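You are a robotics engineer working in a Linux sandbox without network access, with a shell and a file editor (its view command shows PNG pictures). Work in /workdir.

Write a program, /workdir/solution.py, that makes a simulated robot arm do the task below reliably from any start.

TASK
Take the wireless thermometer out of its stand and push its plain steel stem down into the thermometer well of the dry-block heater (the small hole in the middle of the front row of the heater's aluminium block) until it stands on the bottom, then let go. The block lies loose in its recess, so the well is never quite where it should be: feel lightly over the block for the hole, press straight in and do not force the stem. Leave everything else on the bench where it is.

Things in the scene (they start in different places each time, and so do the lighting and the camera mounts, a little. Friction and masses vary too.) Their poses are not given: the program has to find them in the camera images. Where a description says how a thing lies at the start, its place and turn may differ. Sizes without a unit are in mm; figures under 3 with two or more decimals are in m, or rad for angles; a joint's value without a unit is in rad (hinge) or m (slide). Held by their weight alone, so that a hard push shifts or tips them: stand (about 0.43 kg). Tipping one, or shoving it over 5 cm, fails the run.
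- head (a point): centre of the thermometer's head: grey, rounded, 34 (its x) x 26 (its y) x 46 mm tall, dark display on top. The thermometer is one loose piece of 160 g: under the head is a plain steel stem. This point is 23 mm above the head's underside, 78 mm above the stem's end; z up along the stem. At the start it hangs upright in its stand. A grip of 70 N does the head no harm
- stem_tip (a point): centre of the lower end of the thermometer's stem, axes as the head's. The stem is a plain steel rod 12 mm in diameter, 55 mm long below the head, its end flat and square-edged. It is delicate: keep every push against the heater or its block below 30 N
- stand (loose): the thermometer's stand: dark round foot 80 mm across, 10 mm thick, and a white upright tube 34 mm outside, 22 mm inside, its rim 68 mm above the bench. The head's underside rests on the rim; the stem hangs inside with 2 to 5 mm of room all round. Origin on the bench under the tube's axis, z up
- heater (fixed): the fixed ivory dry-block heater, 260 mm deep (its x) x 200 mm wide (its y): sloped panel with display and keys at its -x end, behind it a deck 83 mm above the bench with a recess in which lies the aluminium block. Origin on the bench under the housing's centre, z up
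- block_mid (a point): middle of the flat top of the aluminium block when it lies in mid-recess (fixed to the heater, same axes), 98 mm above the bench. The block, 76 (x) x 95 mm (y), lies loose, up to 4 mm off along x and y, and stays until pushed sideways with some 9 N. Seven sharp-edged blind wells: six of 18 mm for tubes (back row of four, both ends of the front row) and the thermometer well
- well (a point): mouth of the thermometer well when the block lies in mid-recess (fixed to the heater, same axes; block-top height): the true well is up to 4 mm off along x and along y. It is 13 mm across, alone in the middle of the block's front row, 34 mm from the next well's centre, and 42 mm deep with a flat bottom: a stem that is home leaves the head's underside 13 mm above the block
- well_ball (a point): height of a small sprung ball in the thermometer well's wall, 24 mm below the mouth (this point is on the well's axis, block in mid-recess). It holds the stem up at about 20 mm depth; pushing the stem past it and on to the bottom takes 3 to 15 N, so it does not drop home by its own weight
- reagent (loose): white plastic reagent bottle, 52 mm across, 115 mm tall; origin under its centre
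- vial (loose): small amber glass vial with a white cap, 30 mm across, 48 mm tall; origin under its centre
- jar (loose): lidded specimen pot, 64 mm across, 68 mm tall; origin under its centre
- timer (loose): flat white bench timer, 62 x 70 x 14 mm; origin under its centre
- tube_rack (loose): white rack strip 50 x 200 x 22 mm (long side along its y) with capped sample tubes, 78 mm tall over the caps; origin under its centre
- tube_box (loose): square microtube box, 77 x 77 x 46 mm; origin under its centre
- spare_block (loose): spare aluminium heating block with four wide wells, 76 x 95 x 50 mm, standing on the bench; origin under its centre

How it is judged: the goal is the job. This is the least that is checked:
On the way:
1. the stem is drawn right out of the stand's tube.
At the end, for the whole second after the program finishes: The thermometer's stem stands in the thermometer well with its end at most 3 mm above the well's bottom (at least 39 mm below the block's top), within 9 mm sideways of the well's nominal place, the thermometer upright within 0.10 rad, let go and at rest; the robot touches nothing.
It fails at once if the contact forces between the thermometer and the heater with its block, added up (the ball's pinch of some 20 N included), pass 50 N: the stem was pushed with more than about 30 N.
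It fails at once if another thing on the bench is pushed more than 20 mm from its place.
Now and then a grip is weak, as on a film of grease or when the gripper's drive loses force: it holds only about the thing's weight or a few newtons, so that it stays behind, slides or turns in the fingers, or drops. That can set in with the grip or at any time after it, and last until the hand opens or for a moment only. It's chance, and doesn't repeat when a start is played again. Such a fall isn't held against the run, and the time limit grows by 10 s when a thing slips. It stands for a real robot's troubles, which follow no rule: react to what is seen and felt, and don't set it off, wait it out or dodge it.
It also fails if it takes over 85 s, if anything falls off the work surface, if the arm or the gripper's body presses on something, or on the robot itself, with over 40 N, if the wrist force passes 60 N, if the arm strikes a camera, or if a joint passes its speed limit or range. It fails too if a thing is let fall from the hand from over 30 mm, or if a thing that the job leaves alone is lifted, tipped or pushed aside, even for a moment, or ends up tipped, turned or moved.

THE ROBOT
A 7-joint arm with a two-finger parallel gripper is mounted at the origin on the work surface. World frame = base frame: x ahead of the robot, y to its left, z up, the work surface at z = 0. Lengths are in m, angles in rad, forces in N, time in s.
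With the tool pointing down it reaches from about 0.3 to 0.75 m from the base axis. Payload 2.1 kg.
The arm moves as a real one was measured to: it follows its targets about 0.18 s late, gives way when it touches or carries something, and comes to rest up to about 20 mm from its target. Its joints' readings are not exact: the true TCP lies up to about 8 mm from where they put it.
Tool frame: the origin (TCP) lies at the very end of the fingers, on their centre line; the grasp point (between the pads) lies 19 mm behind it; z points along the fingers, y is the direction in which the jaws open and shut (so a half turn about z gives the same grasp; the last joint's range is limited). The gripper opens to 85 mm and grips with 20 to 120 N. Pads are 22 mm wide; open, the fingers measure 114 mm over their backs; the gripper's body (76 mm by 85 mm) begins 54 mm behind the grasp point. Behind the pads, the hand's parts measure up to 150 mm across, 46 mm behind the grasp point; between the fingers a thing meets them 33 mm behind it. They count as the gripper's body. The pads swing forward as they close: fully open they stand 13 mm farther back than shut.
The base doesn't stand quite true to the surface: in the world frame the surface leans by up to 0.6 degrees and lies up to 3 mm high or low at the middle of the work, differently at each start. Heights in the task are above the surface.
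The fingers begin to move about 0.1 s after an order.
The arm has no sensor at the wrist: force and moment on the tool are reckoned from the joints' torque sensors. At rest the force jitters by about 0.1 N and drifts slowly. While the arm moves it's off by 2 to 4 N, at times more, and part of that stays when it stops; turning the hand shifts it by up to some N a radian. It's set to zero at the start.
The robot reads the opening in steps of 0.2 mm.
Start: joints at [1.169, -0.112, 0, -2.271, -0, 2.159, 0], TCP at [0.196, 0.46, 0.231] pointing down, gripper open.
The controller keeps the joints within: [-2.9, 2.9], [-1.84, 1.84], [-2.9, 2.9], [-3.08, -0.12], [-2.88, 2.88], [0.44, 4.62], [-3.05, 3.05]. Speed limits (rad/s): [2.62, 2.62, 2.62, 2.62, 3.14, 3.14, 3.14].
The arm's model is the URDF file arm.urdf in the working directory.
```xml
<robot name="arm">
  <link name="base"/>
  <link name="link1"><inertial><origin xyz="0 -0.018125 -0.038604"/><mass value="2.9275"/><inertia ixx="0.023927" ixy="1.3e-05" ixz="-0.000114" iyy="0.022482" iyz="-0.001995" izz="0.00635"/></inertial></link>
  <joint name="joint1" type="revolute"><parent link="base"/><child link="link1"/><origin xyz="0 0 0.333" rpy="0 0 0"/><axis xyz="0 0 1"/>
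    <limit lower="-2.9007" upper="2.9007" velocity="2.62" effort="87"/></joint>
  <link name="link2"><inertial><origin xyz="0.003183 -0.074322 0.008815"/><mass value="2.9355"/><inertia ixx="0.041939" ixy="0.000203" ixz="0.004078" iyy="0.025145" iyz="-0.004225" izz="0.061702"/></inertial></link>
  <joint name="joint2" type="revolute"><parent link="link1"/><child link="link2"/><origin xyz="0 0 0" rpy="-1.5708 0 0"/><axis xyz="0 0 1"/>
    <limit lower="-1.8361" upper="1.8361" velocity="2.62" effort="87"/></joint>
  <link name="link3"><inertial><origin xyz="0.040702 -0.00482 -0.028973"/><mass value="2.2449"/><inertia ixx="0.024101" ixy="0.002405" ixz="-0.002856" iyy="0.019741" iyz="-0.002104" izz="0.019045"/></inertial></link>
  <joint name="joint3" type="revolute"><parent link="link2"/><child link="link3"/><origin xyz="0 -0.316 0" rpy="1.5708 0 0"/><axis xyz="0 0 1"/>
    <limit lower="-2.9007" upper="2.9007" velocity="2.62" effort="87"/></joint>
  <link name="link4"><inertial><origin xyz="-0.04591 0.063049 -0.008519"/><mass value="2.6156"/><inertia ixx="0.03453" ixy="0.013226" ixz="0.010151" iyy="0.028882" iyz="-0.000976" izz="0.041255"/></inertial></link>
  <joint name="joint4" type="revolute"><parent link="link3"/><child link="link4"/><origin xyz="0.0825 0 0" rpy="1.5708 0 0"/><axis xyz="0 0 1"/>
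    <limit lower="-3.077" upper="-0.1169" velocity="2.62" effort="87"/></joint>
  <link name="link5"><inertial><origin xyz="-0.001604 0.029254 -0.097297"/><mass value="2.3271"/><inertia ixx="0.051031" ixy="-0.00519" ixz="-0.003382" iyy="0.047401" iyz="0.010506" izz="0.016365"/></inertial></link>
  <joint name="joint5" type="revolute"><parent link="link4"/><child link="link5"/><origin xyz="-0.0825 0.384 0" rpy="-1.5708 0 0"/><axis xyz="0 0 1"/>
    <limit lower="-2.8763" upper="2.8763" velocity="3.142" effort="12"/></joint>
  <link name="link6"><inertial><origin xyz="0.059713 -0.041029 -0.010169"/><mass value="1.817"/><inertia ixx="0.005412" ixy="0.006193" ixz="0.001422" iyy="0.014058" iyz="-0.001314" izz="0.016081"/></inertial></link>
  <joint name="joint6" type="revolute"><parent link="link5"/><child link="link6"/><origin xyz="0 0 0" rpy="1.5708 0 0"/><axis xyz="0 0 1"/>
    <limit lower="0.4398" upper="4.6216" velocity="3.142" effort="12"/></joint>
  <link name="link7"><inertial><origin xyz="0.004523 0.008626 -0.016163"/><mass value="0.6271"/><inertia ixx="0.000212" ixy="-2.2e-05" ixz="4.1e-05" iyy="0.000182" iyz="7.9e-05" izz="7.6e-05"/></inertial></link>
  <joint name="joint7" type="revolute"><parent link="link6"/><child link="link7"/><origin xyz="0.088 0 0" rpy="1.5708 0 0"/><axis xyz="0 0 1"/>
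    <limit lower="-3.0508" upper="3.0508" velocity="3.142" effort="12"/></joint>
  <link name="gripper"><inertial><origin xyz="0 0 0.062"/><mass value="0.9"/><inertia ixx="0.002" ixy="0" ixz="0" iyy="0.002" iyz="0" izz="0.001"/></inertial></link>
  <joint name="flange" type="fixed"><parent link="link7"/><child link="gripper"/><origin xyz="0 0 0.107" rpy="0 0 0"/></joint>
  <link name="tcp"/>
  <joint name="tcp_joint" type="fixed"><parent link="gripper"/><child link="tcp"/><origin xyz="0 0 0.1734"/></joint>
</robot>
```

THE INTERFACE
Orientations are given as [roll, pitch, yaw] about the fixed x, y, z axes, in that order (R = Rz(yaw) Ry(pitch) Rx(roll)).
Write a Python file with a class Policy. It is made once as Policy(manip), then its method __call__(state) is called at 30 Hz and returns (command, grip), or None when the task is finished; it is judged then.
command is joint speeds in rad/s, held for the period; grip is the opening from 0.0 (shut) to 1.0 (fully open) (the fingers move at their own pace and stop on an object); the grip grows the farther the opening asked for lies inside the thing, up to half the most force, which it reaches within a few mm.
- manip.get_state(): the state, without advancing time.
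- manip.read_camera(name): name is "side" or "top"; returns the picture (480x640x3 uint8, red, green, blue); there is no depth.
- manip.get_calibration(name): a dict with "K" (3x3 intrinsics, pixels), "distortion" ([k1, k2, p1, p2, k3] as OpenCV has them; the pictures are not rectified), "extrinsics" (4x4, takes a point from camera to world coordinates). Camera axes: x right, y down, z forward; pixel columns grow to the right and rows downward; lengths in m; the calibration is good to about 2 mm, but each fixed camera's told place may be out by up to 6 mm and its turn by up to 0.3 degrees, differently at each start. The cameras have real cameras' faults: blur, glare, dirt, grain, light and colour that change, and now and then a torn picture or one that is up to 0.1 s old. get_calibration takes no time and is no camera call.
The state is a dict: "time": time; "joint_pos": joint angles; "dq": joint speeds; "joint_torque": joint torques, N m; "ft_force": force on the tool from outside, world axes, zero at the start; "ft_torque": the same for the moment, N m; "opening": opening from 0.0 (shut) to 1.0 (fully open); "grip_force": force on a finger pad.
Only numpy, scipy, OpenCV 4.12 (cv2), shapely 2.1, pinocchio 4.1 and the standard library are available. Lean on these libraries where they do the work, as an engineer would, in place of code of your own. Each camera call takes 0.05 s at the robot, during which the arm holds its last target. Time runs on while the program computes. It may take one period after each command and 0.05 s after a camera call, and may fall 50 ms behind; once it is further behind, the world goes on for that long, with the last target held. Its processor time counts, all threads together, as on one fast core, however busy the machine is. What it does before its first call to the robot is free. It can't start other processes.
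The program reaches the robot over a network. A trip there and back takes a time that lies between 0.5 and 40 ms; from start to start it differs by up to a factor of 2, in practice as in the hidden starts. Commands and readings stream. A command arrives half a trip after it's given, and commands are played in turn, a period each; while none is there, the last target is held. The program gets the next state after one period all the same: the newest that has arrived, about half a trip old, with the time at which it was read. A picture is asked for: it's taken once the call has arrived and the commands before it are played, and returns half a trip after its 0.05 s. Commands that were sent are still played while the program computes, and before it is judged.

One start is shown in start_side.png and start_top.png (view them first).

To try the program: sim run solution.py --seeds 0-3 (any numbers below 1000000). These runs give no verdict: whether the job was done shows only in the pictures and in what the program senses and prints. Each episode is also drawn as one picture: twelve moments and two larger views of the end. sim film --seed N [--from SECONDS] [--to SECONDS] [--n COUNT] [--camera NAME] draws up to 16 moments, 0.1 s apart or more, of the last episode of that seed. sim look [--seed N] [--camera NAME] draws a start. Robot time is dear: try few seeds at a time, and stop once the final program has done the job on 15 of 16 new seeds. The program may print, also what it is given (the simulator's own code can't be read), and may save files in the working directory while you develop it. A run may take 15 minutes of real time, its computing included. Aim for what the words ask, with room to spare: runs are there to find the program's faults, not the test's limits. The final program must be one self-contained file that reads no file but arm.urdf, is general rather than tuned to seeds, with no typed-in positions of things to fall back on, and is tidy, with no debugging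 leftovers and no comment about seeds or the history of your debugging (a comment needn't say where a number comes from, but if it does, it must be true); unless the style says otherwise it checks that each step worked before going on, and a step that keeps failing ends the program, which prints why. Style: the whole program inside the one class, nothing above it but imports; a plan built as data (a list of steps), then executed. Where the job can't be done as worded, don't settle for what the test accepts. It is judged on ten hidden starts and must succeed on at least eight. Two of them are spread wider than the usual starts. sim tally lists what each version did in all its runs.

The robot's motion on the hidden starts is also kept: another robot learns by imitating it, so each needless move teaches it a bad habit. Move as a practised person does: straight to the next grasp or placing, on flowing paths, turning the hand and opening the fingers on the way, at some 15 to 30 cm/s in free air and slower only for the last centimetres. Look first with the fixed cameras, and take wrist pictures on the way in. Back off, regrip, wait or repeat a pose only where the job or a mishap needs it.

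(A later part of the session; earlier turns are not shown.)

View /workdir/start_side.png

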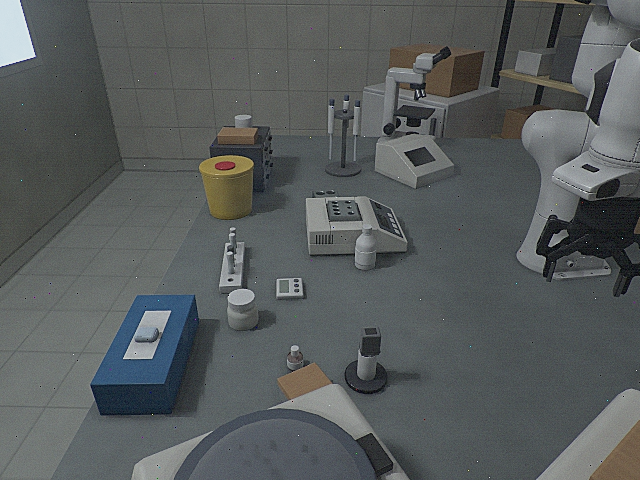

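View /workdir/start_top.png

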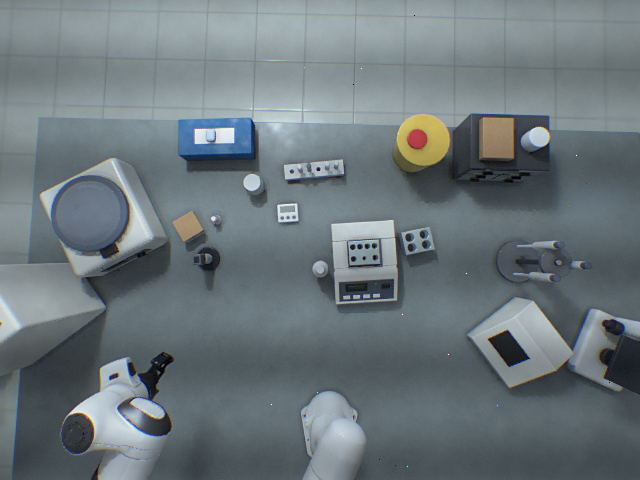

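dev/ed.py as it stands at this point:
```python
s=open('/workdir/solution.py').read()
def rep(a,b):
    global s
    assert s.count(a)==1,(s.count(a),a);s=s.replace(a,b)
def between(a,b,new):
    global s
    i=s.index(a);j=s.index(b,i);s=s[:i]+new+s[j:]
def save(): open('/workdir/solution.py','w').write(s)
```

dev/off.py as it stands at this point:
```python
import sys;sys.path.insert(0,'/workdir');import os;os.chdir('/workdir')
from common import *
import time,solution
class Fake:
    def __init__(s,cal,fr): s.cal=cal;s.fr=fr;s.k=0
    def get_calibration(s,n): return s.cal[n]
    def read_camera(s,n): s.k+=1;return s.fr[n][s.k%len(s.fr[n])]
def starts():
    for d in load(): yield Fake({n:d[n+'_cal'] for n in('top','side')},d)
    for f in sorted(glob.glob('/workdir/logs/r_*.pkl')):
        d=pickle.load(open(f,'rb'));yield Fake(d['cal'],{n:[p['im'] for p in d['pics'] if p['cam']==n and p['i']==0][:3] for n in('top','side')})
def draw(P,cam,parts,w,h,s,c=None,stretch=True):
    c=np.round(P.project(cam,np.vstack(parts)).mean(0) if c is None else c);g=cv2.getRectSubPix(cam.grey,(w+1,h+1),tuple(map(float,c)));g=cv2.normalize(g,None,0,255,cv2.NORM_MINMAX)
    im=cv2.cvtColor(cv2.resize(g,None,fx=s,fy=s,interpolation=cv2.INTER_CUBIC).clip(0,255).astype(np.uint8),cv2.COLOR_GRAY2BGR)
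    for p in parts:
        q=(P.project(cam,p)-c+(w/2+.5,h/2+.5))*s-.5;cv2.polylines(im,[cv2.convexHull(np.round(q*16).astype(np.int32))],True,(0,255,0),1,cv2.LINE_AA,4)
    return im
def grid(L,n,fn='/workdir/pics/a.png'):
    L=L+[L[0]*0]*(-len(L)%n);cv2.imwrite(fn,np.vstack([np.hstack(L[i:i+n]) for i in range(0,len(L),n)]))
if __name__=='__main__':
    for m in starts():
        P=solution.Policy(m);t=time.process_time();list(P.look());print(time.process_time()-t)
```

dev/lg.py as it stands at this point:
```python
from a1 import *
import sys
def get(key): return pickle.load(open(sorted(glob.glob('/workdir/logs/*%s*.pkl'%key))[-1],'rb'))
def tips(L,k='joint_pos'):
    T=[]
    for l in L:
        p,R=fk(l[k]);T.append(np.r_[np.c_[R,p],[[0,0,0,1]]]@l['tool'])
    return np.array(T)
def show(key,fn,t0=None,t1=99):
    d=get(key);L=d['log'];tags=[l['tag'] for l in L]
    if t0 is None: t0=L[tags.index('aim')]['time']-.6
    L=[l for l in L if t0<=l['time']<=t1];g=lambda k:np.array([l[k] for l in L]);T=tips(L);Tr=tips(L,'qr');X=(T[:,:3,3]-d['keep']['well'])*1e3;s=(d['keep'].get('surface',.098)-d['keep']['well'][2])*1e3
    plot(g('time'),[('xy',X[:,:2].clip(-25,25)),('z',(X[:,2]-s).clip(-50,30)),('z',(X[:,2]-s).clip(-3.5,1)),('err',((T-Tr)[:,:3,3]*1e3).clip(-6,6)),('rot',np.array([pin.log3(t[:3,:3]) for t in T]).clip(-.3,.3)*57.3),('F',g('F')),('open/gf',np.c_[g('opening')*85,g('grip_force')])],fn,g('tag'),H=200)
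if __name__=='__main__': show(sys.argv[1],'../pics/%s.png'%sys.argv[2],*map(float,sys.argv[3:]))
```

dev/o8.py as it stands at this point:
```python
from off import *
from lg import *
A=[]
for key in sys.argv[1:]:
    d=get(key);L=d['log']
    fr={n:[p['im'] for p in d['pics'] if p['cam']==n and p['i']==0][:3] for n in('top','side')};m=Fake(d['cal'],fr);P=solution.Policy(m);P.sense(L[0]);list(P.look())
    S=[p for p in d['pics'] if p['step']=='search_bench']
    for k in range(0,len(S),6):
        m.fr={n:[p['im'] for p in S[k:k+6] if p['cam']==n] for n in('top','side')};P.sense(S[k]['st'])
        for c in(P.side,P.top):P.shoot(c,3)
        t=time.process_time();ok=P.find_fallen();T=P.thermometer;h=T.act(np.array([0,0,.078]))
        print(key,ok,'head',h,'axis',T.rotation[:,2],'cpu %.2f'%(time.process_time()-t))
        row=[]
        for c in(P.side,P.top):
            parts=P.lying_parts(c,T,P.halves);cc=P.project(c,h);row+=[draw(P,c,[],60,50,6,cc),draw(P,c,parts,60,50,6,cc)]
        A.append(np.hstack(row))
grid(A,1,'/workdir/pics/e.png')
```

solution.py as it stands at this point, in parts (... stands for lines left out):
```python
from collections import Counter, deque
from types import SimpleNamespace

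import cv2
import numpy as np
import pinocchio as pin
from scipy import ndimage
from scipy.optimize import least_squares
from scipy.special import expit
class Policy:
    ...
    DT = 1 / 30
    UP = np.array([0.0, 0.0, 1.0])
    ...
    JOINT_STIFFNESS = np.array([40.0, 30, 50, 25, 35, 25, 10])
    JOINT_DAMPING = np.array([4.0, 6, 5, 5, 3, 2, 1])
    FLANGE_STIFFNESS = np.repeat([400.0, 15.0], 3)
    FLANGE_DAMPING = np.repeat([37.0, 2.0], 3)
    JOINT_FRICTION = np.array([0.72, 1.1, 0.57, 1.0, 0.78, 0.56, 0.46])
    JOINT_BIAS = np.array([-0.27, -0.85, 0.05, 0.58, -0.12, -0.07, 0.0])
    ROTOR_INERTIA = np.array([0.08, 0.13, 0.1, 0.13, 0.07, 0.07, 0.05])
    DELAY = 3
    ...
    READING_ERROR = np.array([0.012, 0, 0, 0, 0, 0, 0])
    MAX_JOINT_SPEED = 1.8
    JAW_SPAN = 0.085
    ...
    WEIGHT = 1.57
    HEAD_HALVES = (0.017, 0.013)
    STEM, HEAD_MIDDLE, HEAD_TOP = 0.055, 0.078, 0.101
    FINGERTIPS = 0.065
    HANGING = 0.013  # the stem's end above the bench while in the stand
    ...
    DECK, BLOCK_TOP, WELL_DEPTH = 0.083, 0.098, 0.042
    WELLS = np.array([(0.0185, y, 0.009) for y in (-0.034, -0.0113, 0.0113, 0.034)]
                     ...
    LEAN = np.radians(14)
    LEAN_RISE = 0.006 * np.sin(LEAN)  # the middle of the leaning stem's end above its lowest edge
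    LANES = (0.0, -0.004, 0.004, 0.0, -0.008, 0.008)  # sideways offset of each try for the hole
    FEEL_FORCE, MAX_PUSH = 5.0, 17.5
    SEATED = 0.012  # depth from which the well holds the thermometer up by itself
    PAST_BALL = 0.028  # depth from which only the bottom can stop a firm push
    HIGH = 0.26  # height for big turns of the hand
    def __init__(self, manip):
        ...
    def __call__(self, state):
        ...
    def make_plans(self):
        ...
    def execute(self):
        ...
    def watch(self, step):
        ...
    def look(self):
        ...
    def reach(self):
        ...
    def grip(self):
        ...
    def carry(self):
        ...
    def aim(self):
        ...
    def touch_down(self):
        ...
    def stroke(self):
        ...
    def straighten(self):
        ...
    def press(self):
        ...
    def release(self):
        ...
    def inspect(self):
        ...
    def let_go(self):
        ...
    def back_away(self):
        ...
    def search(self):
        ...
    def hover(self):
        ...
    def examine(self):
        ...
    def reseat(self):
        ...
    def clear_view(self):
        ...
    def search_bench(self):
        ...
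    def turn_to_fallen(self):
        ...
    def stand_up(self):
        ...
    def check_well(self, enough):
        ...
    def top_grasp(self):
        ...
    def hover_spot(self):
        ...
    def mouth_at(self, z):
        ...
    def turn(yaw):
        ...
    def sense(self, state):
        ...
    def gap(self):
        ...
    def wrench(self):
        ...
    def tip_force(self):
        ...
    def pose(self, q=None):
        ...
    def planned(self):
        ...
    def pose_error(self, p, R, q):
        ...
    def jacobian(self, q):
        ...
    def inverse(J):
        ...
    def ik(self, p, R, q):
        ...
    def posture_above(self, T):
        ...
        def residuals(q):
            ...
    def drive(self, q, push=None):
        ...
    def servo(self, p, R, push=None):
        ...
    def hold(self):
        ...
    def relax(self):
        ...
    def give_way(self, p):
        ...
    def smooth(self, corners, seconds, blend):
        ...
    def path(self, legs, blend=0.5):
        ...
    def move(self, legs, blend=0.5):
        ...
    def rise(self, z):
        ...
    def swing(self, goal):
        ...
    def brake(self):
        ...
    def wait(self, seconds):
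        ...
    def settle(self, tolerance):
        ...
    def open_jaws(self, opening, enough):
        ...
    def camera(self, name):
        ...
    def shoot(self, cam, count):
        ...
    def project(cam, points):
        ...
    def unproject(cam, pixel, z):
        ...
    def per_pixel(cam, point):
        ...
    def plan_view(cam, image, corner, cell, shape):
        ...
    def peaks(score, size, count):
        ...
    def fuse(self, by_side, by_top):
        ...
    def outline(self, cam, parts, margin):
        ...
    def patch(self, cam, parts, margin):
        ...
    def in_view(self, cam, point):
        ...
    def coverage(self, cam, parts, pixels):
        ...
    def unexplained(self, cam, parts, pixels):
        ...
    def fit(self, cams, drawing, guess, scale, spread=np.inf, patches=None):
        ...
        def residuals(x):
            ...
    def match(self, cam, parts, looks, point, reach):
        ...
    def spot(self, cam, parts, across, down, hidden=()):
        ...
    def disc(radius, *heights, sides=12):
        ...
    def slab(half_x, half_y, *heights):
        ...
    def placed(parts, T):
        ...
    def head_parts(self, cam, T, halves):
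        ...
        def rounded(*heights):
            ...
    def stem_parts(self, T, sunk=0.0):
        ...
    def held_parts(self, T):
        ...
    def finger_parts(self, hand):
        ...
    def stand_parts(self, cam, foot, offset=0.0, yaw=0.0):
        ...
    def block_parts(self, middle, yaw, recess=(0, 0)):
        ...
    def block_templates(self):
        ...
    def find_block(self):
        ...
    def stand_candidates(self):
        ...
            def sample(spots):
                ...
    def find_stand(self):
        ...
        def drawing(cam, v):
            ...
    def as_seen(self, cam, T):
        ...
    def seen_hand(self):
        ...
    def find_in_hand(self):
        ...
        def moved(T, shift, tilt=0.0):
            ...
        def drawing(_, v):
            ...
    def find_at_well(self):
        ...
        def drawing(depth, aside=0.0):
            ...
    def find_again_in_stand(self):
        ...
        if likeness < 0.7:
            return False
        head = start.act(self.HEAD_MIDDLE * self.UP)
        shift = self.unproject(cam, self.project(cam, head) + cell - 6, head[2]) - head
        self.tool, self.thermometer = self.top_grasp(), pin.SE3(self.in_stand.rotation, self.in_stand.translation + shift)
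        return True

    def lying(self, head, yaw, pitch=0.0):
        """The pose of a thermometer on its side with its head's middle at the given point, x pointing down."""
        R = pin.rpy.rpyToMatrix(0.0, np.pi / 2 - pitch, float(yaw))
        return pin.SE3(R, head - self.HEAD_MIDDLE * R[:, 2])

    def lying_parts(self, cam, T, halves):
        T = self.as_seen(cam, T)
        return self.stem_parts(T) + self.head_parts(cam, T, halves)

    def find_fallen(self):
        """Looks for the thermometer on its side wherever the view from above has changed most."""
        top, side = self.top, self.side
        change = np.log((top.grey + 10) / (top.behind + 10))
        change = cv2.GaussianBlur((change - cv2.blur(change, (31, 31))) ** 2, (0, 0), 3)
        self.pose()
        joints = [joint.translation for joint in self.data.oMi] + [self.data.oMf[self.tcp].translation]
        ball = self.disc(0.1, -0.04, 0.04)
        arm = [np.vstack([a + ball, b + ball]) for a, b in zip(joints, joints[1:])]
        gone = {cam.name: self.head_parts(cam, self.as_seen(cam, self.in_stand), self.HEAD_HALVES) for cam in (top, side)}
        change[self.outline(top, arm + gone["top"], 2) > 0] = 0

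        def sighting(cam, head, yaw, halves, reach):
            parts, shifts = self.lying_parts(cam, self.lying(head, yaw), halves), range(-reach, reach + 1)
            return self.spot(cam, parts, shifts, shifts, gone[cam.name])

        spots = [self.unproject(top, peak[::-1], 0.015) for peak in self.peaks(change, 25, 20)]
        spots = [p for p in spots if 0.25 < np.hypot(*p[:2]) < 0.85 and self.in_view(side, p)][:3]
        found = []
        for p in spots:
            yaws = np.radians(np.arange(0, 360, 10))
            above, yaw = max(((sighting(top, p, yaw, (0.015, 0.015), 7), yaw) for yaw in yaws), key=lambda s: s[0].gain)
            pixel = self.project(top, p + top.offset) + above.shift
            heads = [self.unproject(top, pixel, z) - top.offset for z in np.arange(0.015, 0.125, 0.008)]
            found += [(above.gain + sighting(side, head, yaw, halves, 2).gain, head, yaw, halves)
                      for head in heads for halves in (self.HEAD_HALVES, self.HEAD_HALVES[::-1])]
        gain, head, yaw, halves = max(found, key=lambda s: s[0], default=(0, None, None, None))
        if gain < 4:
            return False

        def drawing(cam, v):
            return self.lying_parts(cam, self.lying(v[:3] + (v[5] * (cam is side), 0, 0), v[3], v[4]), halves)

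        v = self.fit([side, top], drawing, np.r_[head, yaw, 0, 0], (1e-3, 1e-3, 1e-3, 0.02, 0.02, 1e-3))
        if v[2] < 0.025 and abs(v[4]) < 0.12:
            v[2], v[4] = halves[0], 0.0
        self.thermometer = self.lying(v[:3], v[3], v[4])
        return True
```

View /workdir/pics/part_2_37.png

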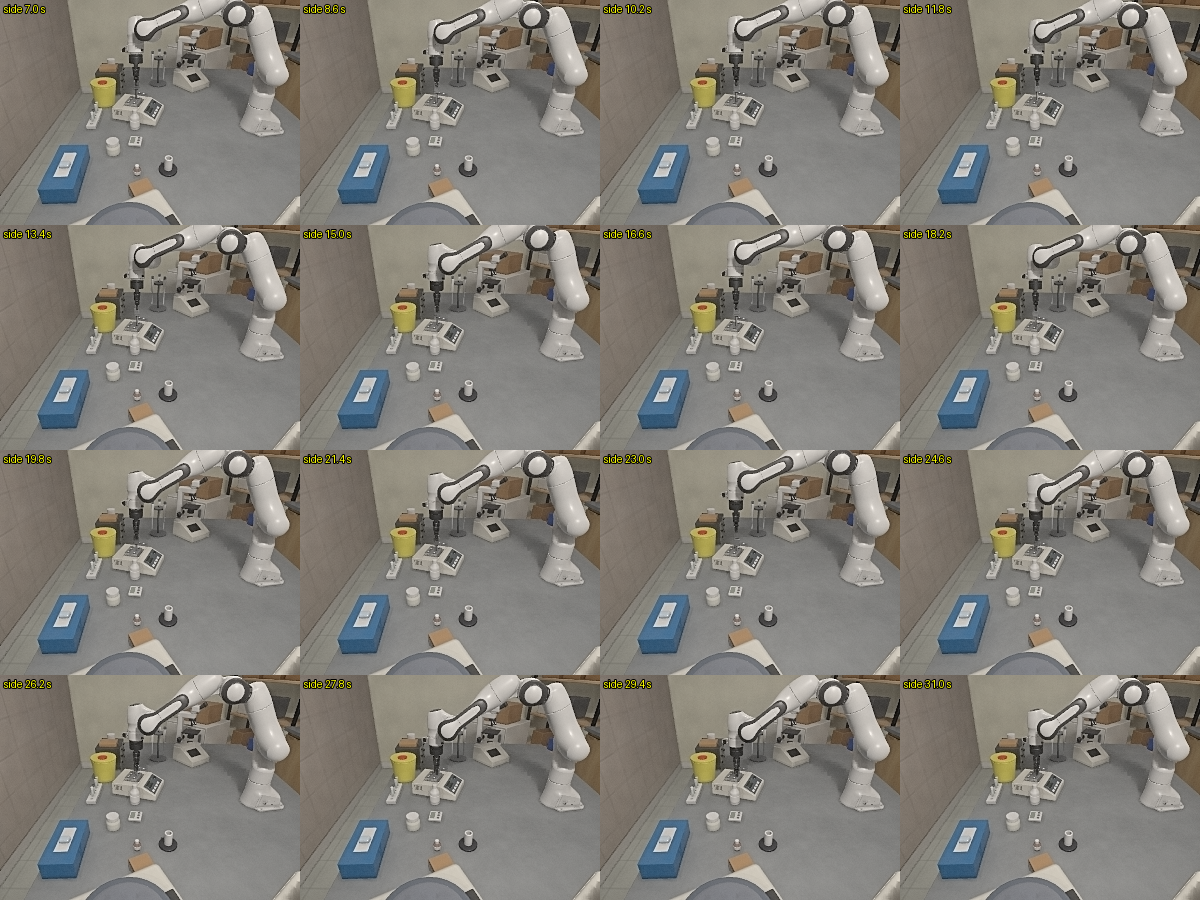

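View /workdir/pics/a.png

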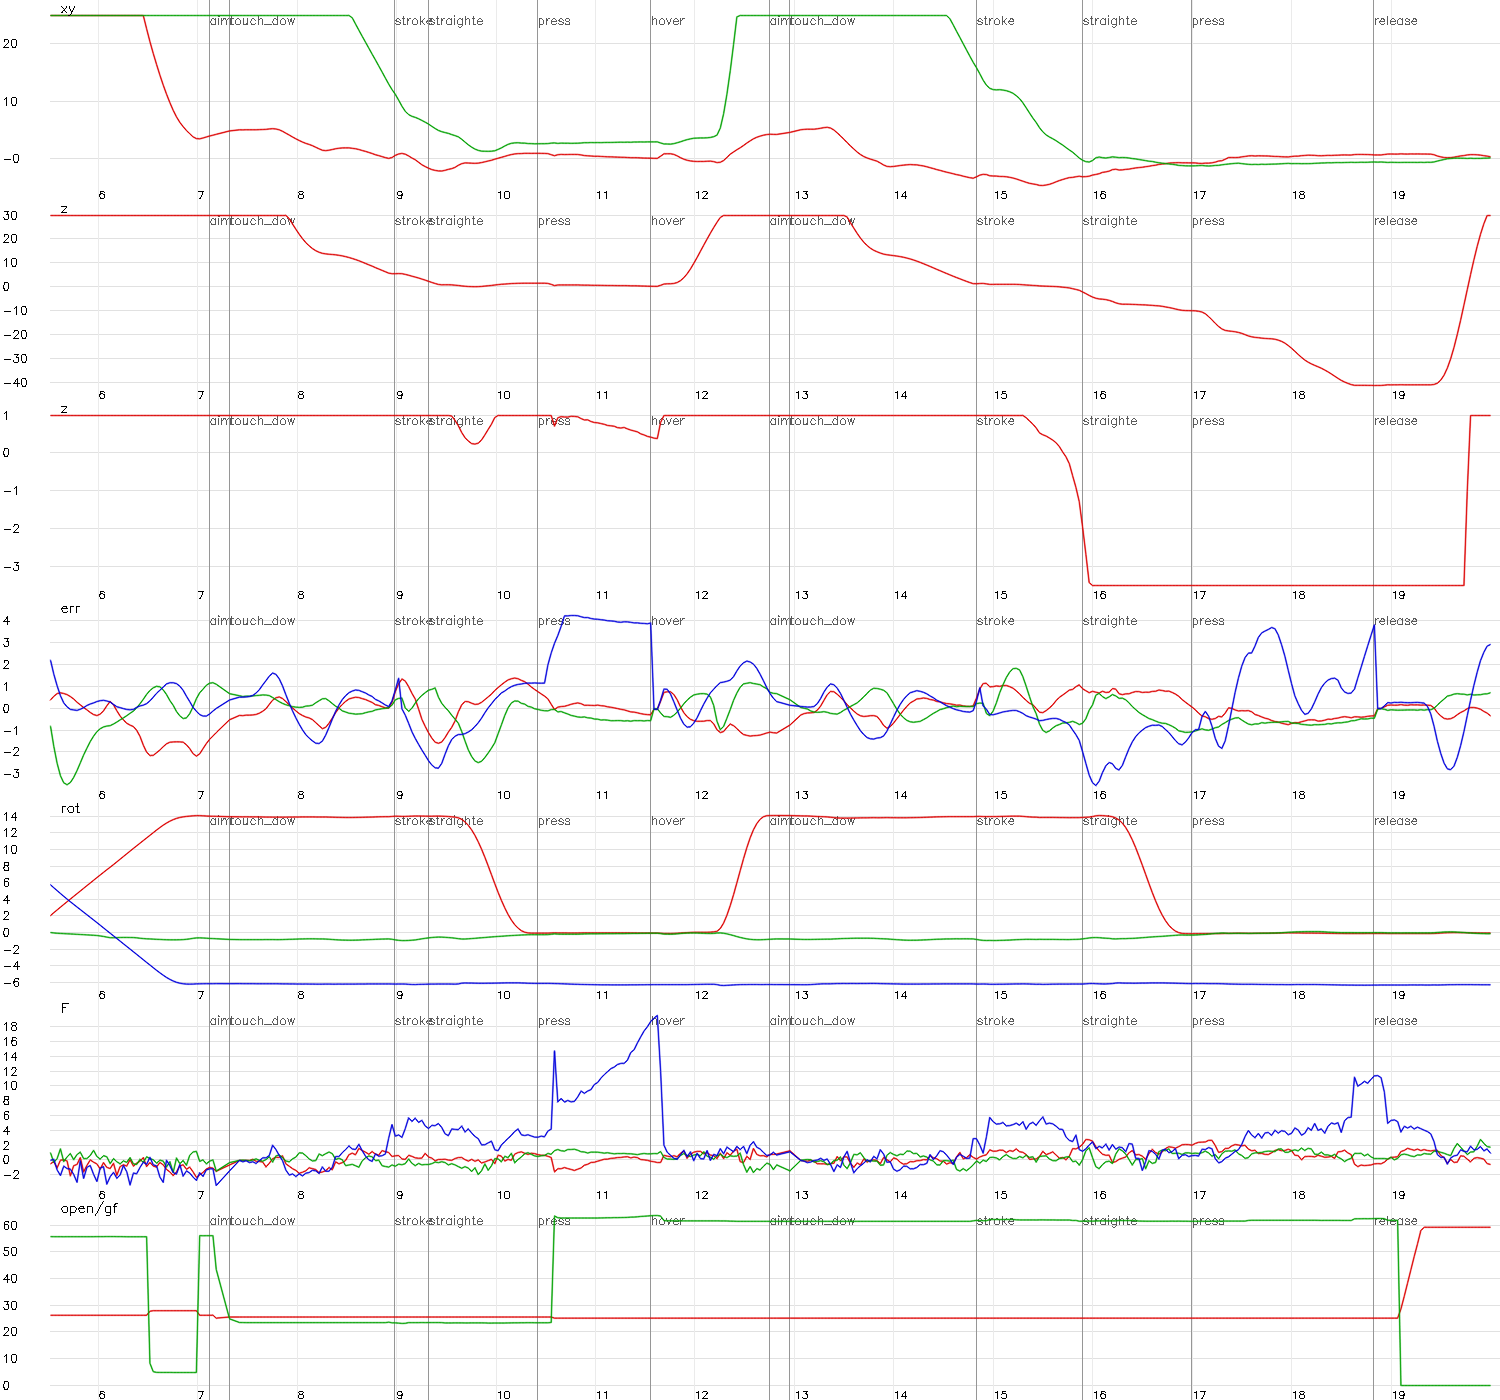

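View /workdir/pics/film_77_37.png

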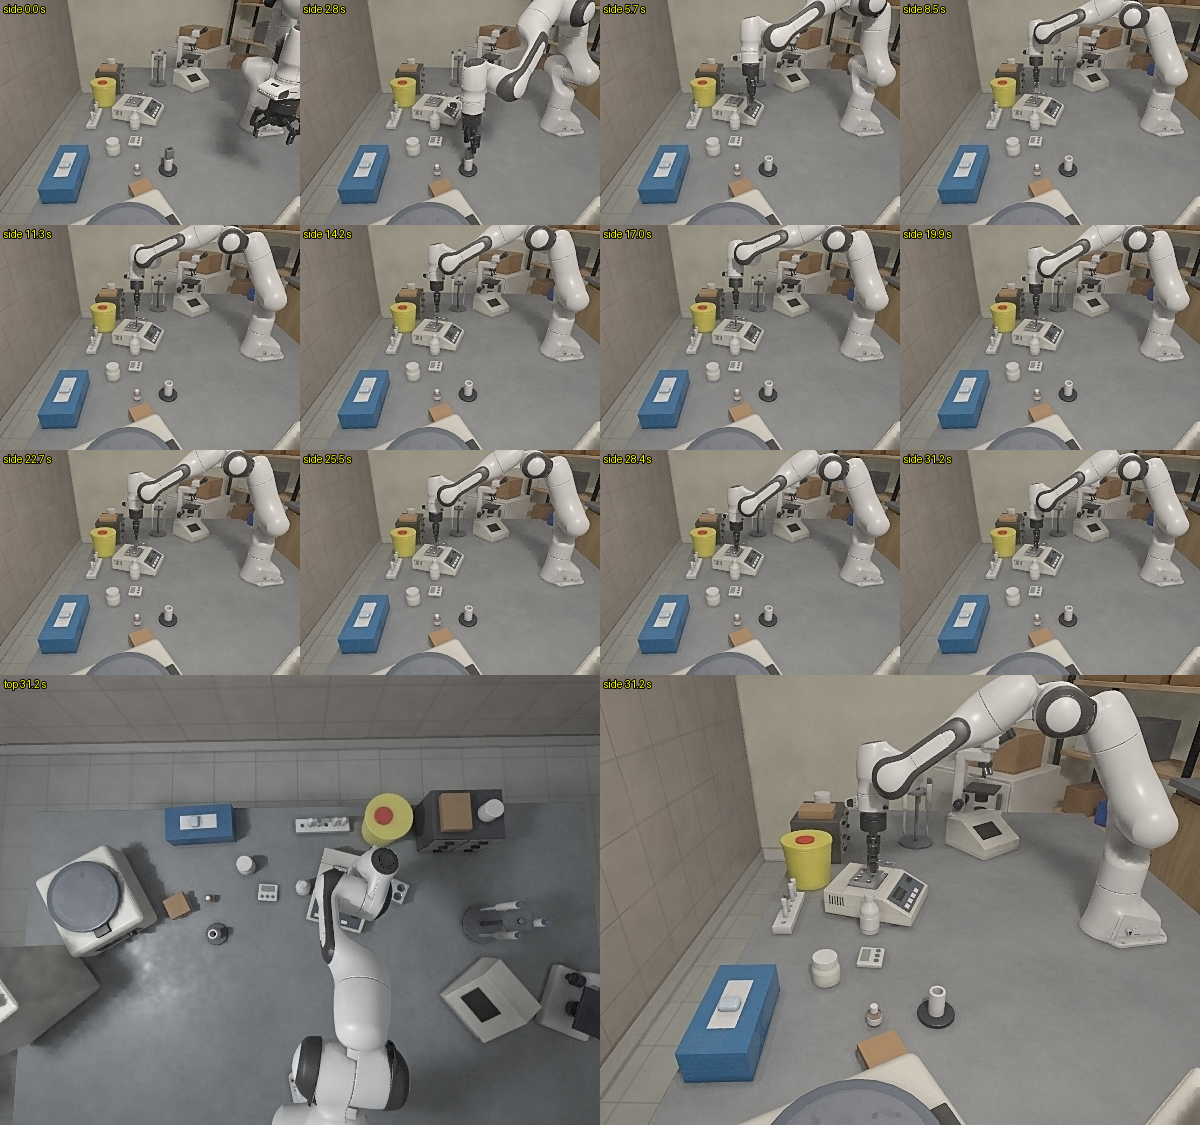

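```bash
cd /workdir/dev && python3 - <<'EOF'
from ed import *
import ed
i=ed.s.index("    def lying(self, head")
ed.s=ed.s[:i]+'''    def find_fallen(self):
        """Looks for the thermometer, in any attitude, wherever the view from above has changed most."""
        top, side = self.top, self.side
        change = np.log((top.grey + 10) / (top.behind + 10))
        change = cv2.GaussianBlur(np.tanh(5 * (change - cv2.blur(change, (15, 15)))) ** 2, (0, 0), 6)
        self.pose()
        joints = [joint.translation for joint in self.data.oMi] + [self.data.oMf[self.tcp].translation]
        ball = self.disc(0.1, -0.04, 0.04)
        change[self.outline(top, [np.vstack([a + ball, b + ball]) for a, b in zip(joints, joints[1:])], 2) > 0] = 0
        spots = [self.unproject(top, peak[::-1], 0.05) for peak in self.peaks(change, 25, 20)]
        spots = [p for p in spots if 0.25 < np.hypot(*p[:2]) < 0.85 and self.in_view(side, p)][:3]
        for cam in (top, side):
            cam.edges = self.edges(cam.grey) - 0.5 * self.edges(cam.behind)

        def attitude(yaw, tilt, roll):
            return pin.rpy.rpyToMatrix(0.0, np.radians(tilt), np.radians(yaw)) @ self.turn(np.radians(roll))

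        def from_above(head, angles, reach):
            likeness = self.edge_likeness(top, head, attitude(*angles), reach)
            shift = np.array(cv2.minMaxLoc(likeness)[3]) - reach
            return likeness.max(), self.unproject(top, self.project(top, head) + shift, head[2]), angles

        def from_both(above, head, angles):
            heads = np.array([self.unproject(top, self.project(top, head), z) for z in np.arange(0.01, 0.15, 0.003)])
            heads += side.offset - top.offset
            middle = heads[len(heads) // 2]
            shifts = np.round(self.project(side, heads) - self.project(side, middle)).astype(int)
            reach = abs(shifts).max() + 2
            likeness = cv2.dilate(self.edge_likeness(side, middle, attitude(*angles), reach), np.ones((1, 3)))
            likeness = likeness[tuple((shifts + reach).T[::-1])]
            return above + likeness.max(), heads[likeness.argmax()] - side.offset, angles

        def best(sightings, count):
            return sorted(sightings, key=lambda sighting: -sighting[0])[:count]

        rough = list(product(range(0, 360, 12), (10, 35, 60, 90, 115), (0, 90)))
        found = [from_both(*sighting) for p in spots for sighting in best([from_above(p, a, 14) for a in rough], 40)]
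        found = [from_both(*from_above(head + top.offset, np.add(angles, nudge), 2)) for _, head, angles in best(found, 5)
                 for nudge in product((-4, 0, 4), (-10, -5, 0, 5, 10), (0,))]
        for likeness, head, (yaw, tilt, roll) in best(found, 1):
            print(likeness, head, yaw, tilt, roll, [(round(f[0],2),f[1].round(3),f[2]) for f in best(found,999) if np.linalg.norm(f[1]-head)>.015][:1])
            self.halves = self.HEAD_HALVES[::-1] if roll else self.HEAD_HALVES
            if head[2] < 0.025 and abs(tilt - 90) <= 10:
                head[2] = self.halves[0]
            R = attitude(yaw, tilt, 0)
            self.thermometer = pin.SE3(R, head - self.HEAD_MIDDLE * R[:, 2])
            self.dbg = head, attitude(yaw, tilt, roll)
            return likeness > 0.5
        return False

    @staticmethod
    def edges(grey):
        """Each pixel's edge direction as a doubled angle; faint edges count nearly as much as strong ones."""
        slope = np.dstack([cv2.Sobel(np.log(grey + 10), cv2.CV_32F, *order) for order in ((1, 0), (0, 1))]).view(np.complex64)
        return (slope ** 2 / (abs(slope) ** 2 + 0.2 ** 2)).view(np.float32)

    def loose_parts(self, cam, head, R):
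        """The faces of the head that the camera sees, and the stem in front of or behind them."""
        T = pin.SE3(R, head - self.HEAD_MIDDLE * R[:, 2])
        box, eye = self.slab(*self.HEAD_HALVES, self.STEM, self.HEAD_TOP - 0.002), R.T @ (cam.eye - head)
        faces = [box[np.argsort(box[:, axis] * eye[axis])[4:]] for axis in np.argsort(abs(eye))]
        faces, stem = self.placed(faces, T), self.stem_parts(T)[:2]
        return faces + stem if eye[2] < 0 else stem + faces

    def edge_likeness(self, cam, head, R, reach):
        """How well the edges of a loose thermometer match the picture's, for every shift up to reach pixels."""
        half, centre = 40, self.project(cam, head)
        drawn = np.full((2 * half + 1,) * 2, 255, np.uint8)
        for part, tone in zip(self.loose_parts(cam, head, R), (20, 120, 50, 10, 90)):
            corners = np.round(16 * (self.project(cam, part) - centre + half)).astype(np.int32)
            cv2.fillConvexPoly(drawn, cv2.convexHull(corners), tone, cv2.LINE_AA, 4)
        u, v, width, height = cv2.boundingRect(255 - drawn)
        drawn = self.edges(np.float32(drawn))[max(v - 1, 0):v + height + 1, max(u - 1, 0):u + width + 1]
        size = np.array(drawn.shape[1::-1])
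        middle = centre - half + np.maximum((u - 1, v - 1), 0) + (size - 1) / 2
        view = np.dstack([cv2.getRectSubPix(plane, tuple(size + 2 * reach), tuple(middle)) for plane in cv2.split(cam.edges)])
        return cv2.matchTemplate(view, drawn, cv2.TM_CCORR) / np.sqrt((drawn ** 2).sum()) / 17
'''
rep("from types import","from itertools import product\nfrom types import")
save()
EOF
cat > o8.py <<'EOF'
from off import *
from lg import *
A=[]
for key in sys.argv[1:]:
    d=get(key);L=d['log']
    fr={n:[p['im'] for p in d['pics'] if p['cam']==n and p['i']==0][:3] for n in('top','side')};m=Fake(d['cal'],fr);P=solution.Policy(m);P.sense(L[0]);list(P.look())
    S=[p for p in d['pics'] if p['step']=='search_bench'][:6]
    for k in range(0,len(S),6):
        m.fr={n:[p['im'] for p in S[k:k+6] if p['cam']==n] for n in('top','side')};P.sense(S[k]['st'])
        for c in(P.side,P.top):P.shoot(c,3)
        t=time.process_time();ok=P.find_fallen();T=P.thermometer;h=T.act(np.array([0,0,.078]))
        print(key,ok,'head',h,'axis',T.rotation[:,2],'cpu %.2f'%(time.process_time()-t))
        row=[]
        for c in(P.side,P.top):
            parts=P.loose_parts(c,P.dbg[0]+c.offset,P.dbg[1]);cc=P.project(c,h);row+=[draw(P,c,[],70,56,5,cc),draw(P,c,parts,70,56,5,cc)]
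        A.append(np.hstack(row))
grid(A,1,'/workdir/pics/e.png')
EOF
OMP_NUM_THREADS=1 python3 o8.py 1799221722 1799222114 1799222167 1799222201 1799222291
```

View /workdir/pics/e.png

```text
0.8893578 [0.4991 0.0915 0.0103] 236 90 0 [(np.float32(0.67), array([0.489, 0.101, 0.016]), array([224,  90,   0]))]
1799221722 True head [0.4991 0.0915 0.017 ] axis [-0.5592 -0.829   0.    ] cpu 7.30
1.112088 [0.5506 0.2522 0.0292] 60 95 0 [(np.float32(0.97), array([0.551, 0.252, 0.014]), array([ 56, 110,   0]))]
1799222114 True head [0.5506 0.2522 0.0292] axis [ 0.4981  0.8627 -0.0872] cpu 7.86
0.9959562 [0.6396 0.0804 0.0095] 352 95 90 [(np.float32(0.85), array([0.644, 0.08 , 0.031]), array([-4, 65,  0]))]
1799222167 True head [0.6396 0.0804 0.013 ] axis [ 0.9865 -0.1386 -0.0872] cpu 7.66
0.9645865 [0.3992 0.0134 0.0092] 164 85 90 [(np.float32(0.94), array([0.393, 0.027, 0.012]), array([180,  90,  90]))]
1799222201 True head [0.3992 0.0134 0.013 ] axis [-0.9576  0.2746  0.0872] cpu 8.23
0.5960133 [ 0.6054 -0.2753  0.1039] 256 85 0 [(np.float32(0.54), array([0.501, 0.284, 0.041]), array([272,   5,   0]))]
1799222291 True head [ 0.6054 -0.2753  0.1039] axis [-0.241  -0.9666  0.0872] cpu 8.58
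```

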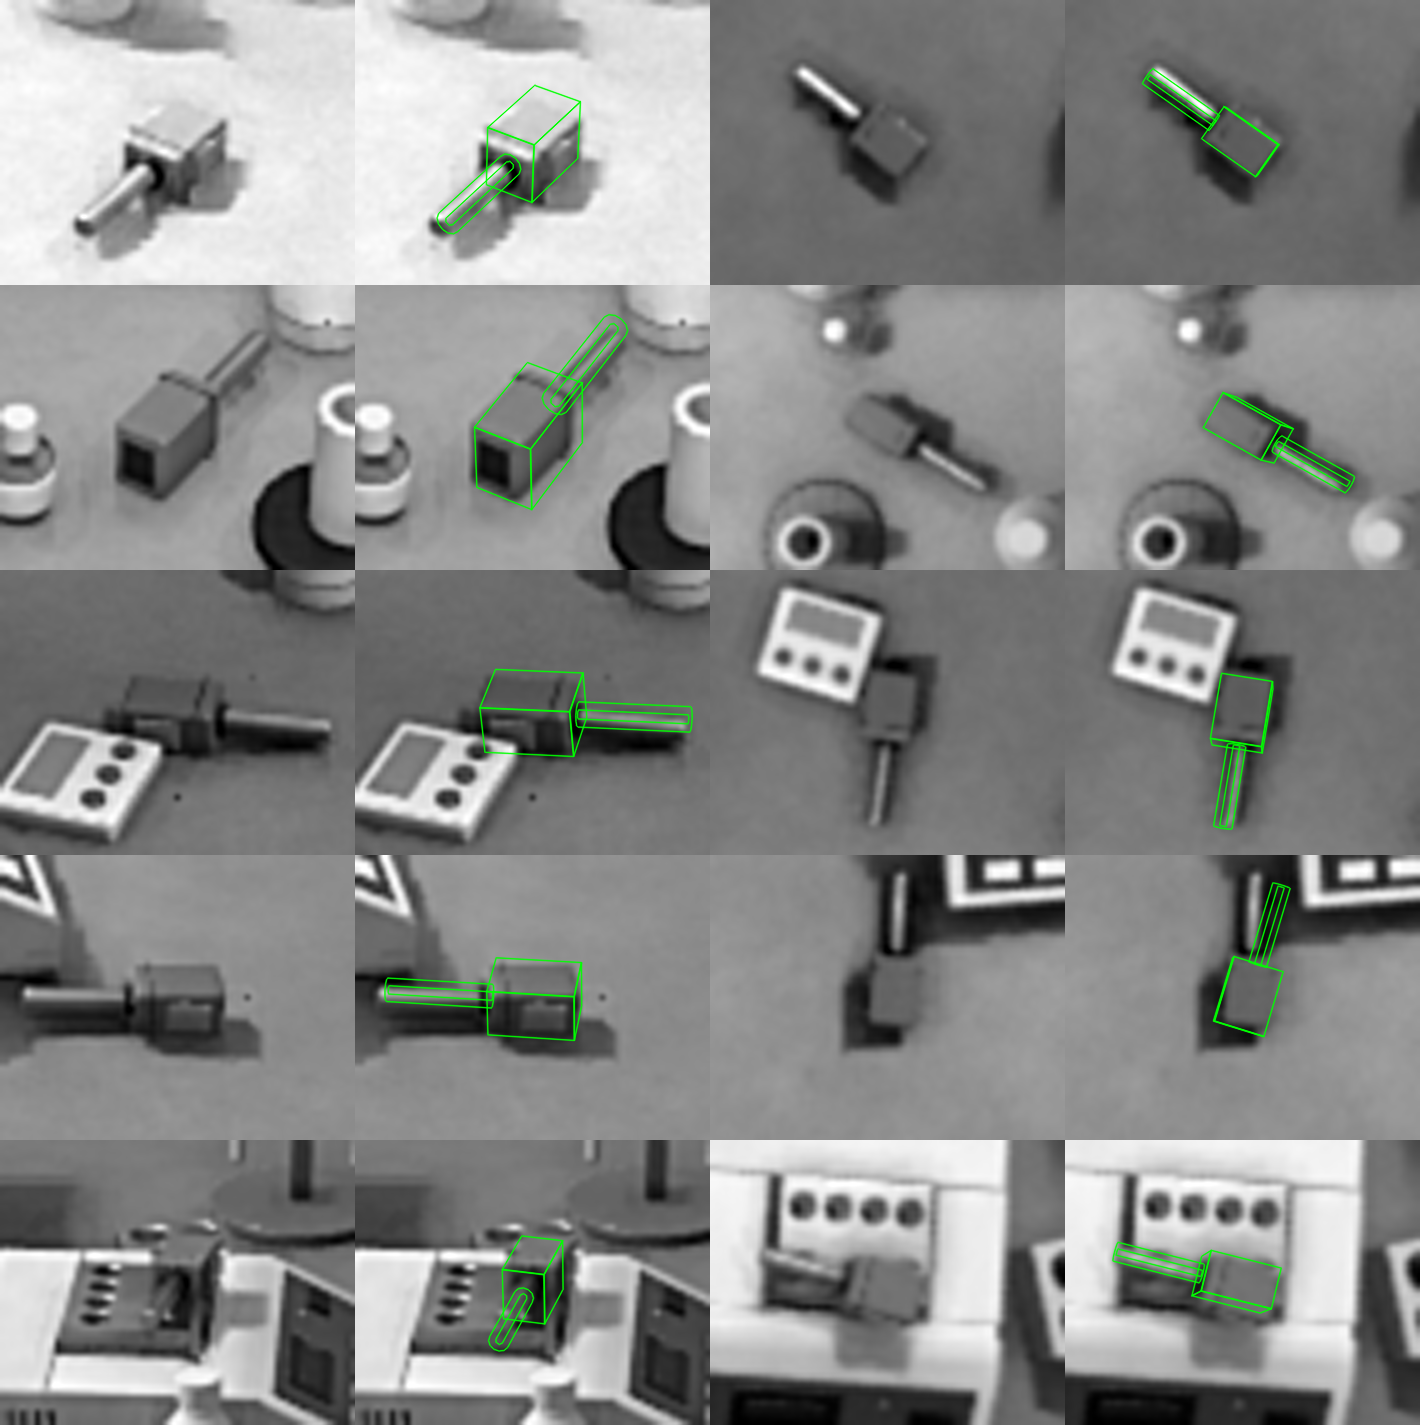

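```bash
cd /workdir/dev && python3 - <<'EOF'
from ed import *
import ed
i=ed.s.index("    def find_fallen(self")
ed.s=ed.s[:i]+'''    def changed_spots(self):
        """Places within reach, away from the arm, where the view from above differs most from the untouched scene."""
        top = self.top
        change = np.log((top.grey + 10) / (top.behind + 10))
        change = cv2.GaussianBlur(np.tanh(5 * (change - cv2.blur(change, (15, 15)))) ** 2, (0, 0), 6)
        self.pose()
        joints = [joint.translation for joint in self.data.oMi] + [self.data.oMf[self.tcp].translation]
        ball = self.disc(0.1, -0.04, 0.04)
        change[self.outline(top, [np.vstack([a + ball, b + ball]) for a, b in zip(joints, joints[1:])], 2) > 0] = 0
        spots = [self.unproject(top, peak[::-1], 0.05) for peak in self.peaks(change, 25, 20)]
        return [p for p in spots if 0.25 < np.hypot(*p[:2]) < 0.85 and self.in_view(self.side, p)][:3]

    def find_fallen(self):
        """Finds the thermometer in any attitude by its edges, since it is often as grey as the bench."""
        top, side = self.top, self.side
        for cam in (top, side):
            cam.edges = self.edges(cam.grey) - 0.5 * self.edges(cam.behind)

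        def attitude(yaw, tilt, roll=0.0):
            return pin.rpy.rpyToMatrix(0.0, float(tilt), float(yaw)) @ self.turn(roll)

        def from_above(spot, angles, reach=14):
            _, likeness, _, cell = cv2.minMaxLoc(self.edge_likeness(top, spot, attitude(*angles), reach))
            return likeness, self.project(top, spot) + cell - reach, angles

        def from_both(above, pixel, angles):
            heads = np.linspace(*(self.unproject(top, pixel, z) for z in (0.01, 0.15)), 47) - top.offset
            pixels = self.project(side, heads + side.offset)
            shifts = np.round(pixels - pixels[23]).astype(int)
            reach = abs(shifts).max()
            likeness = self.edge_likeness(side, heads[23] + side.offset, attitude(*angles), reach)
            likeness = cv2.dilate(likeness, np.ones((1, 3)))[tuple((shifts + reach).T[::-1])]
            return above + likeness.max(), heads[likeness.argmax()], angles

        def best(sightings, count):
            return sorted(sightings, key=lambda sighting: -sighting[0])[:count]

        attitudes = np.radians([(yaw, tilt, roll) for tilt, step in ((8, 20), (35, 20), (65, 12), (90, 6), (110, 12))
                                for yaw in range(0, 360, step) for roll in (0, 90)])
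        found = [sighting for spot in self.changed_spots() for sighting in best([from_above(spot, a) for a in attitudes], 25)]
        found = best([from_both(*sighting) for sighting in found], 1)
        if not found or found[0][0] < 9:
            return False
        _, head, (yaw, tilt, roll) = found[0]
        print(found[0])

        def drawing(cam, v):
            return self.loose_parts(cam, v[:3] + cam.offset + (v[5] * (cam is side), 0, 0), attitude(v[3], v[4], roll))

        *head, yaw, tilt, _ = self.fit([side, top], drawing, np.r_[head, yaw, tilt, 0], (1e-3, 1e-3, 1e-3, 0.03, 0.03, 1e-3))
        print(head,np.degrees([yaw,tilt]))
        self.dbg = np.array(head), attitude(yaw, tilt, roll)
        self.halves = self.HEAD_HALVES[::-1] if roll else self.HEAD_HALVES
        if head[2] < 0.026 and abs(tilt - np.pi / 2) < 0.15:
            head[2], tilt = self.halves[0], np.pi / 2
        R = attitude(yaw, tilt)
        self.thermometer = pin.SE3(R, head - self.HEAD_MIDDLE * R[:, 2])
        return True

    @staticmethod
    def edges(grey):
        """Each pixel's edge direction as a doubled angle; faint edges count nearly as much as strong ones."""
        light = cv2.log(grey + 10)
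        across, down = cv2.Sobel(light, -1, 1, 0), cv2.Sobel(light, -1, 0, 1)
        strength = across ** 2 + down ** 2 + 0.04
        return cv2.merge([(across ** 2 - down ** 2) / strength, 2 * across * down / strength])

    def loose_parts(self, cam, head, R):
        """The faces of the head that the camera sees, and the stem in front of or behind them."""
        T = pin.SE3(R, head - self.HEAD_MIDDLE * R[:, 2])
        box, eye = self.slab(*self.HEAD_HALVES, self.STEM + 0.002, self.HEAD_TOP - 0.002), R.T @ (cam.eye - head)
        faces = [box[np.argsort(box[:, axis] * eye[axis])[4:]] for axis in np.argsort(abs(eye))]
        faces, stem = self.placed(faces, T), self.stem_parts(T)[:2]
        return faces + stem if eye[2] < 0 else stem + faces

    def edge_likeness(self, cam, head, R, reach):
        """How well the edges of a loose thermometer match the picture's, for every shift up to reach pixels."""
        outlines = [self.project(cam, part) for part in self.loose_parts(cam, head, R)]
        corner = np.floor(np.vstack(outlines).min(0)).astype(int) - 2
        size = np.ceil(np.vstack(outlines).max(0)).astype(int) + 3 - corner
        drawn = np.full(size[::-1], 255, np.uint8)
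        for outline, tone in zip(outlines, (20, 120, 50, 10, 90)):
            cv2.fillConvexPoly(drawn, cv2.convexHull(np.int32(16 * (outline - corner))), tone, cv2.LINE_AA, 4)
        drawn = self.edges(np.float32(drawn))
        columns, rows = (np.arange(low - reach, low + span + reach) for low, span in zip(corner, size))
        view = cam.edges[np.ix_(rows.clip(0, 479), columns.clip(0, 639))]
        return cv2.matchTemplate(view, drawn, cv2.TM_CCORR) / np.linalg.norm(drawn)
'''
rep("from itertools import product\n","")
save()
EOF
OMP_NUM_THREADS=1 python3 o8.py 1799221722 1799222114 1799222167 1799222201 1799222291
```

View /workdir/pics/e.png

```text
(np.float32(15.170794), array([0.4957, 0.0913, 0.0133]), array([4.0841, 1.5708, 0.    ]))
[np.float64(0.4938081227452242), np.float64(0.0949764159719046), np.float64(0.00984048585246139)] [231.3396  87.8826]
1799221722 True head [0.4938 0.095  0.017 ] axis [-0.6247 -0.7809  0.    ] cpu 6.12
(np.float32(18.355633), array([0.5506, 0.2522, 0.0295]), array([1.0472, 1.5708, 0.    ]))
[np.float64(0.5556545150843579), np.float64(0.24919357492002814), np.float64(0.02786776045928144)] [56.2461 93.5639]
1799222114 True head [0.5557 0.2492 0.0279] axis [ 0.5546  0.8298 -0.0622] cpu 5.05
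(np.float32(17.853794), array([0.6429, 0.0804, 0.0095]), array([6.1785, 1.5708, 1.5708]))
[np.float64(0.6439115868605597), np.float64(0.0789823486637983), np.float64(0.007964546987167361)] [353.9335  84.7555]
1799222167 True head [0.6439 0.079  0.013 ] axis [ 0.9944 -0.1057  0.    ] cpu 5.74
(np.float32(15.699174), array([0.3894, 0.0232, 0.0123]), array([3.0369, 1.5708, 1.5708]))
[np.float64(0.38990739447187234), np.float64(0.024998980182081187), np.float64(0.01146488856254745)] [175.2279  91.5454]
1799222201 True head [0.3899 0.025  0.013 ] axis [-0.9965  0.0832  0.    ] cpu 4.37
(np.float32(9.909813), array([ 0.6079, -0.27  ,  0.1113]), array([4.6077, 1.5708, 1.5708]))
[np.float64(0.6009025758763787), np.float64(-0.273890626214928), np.float64(0.1118649706497694)] [257.5558  85.2496]
1799222291 True head [ 0.6009 -0.2739  0.1119] axis [-0.2147 -0.9732  0.0828] cpu 4.71
```

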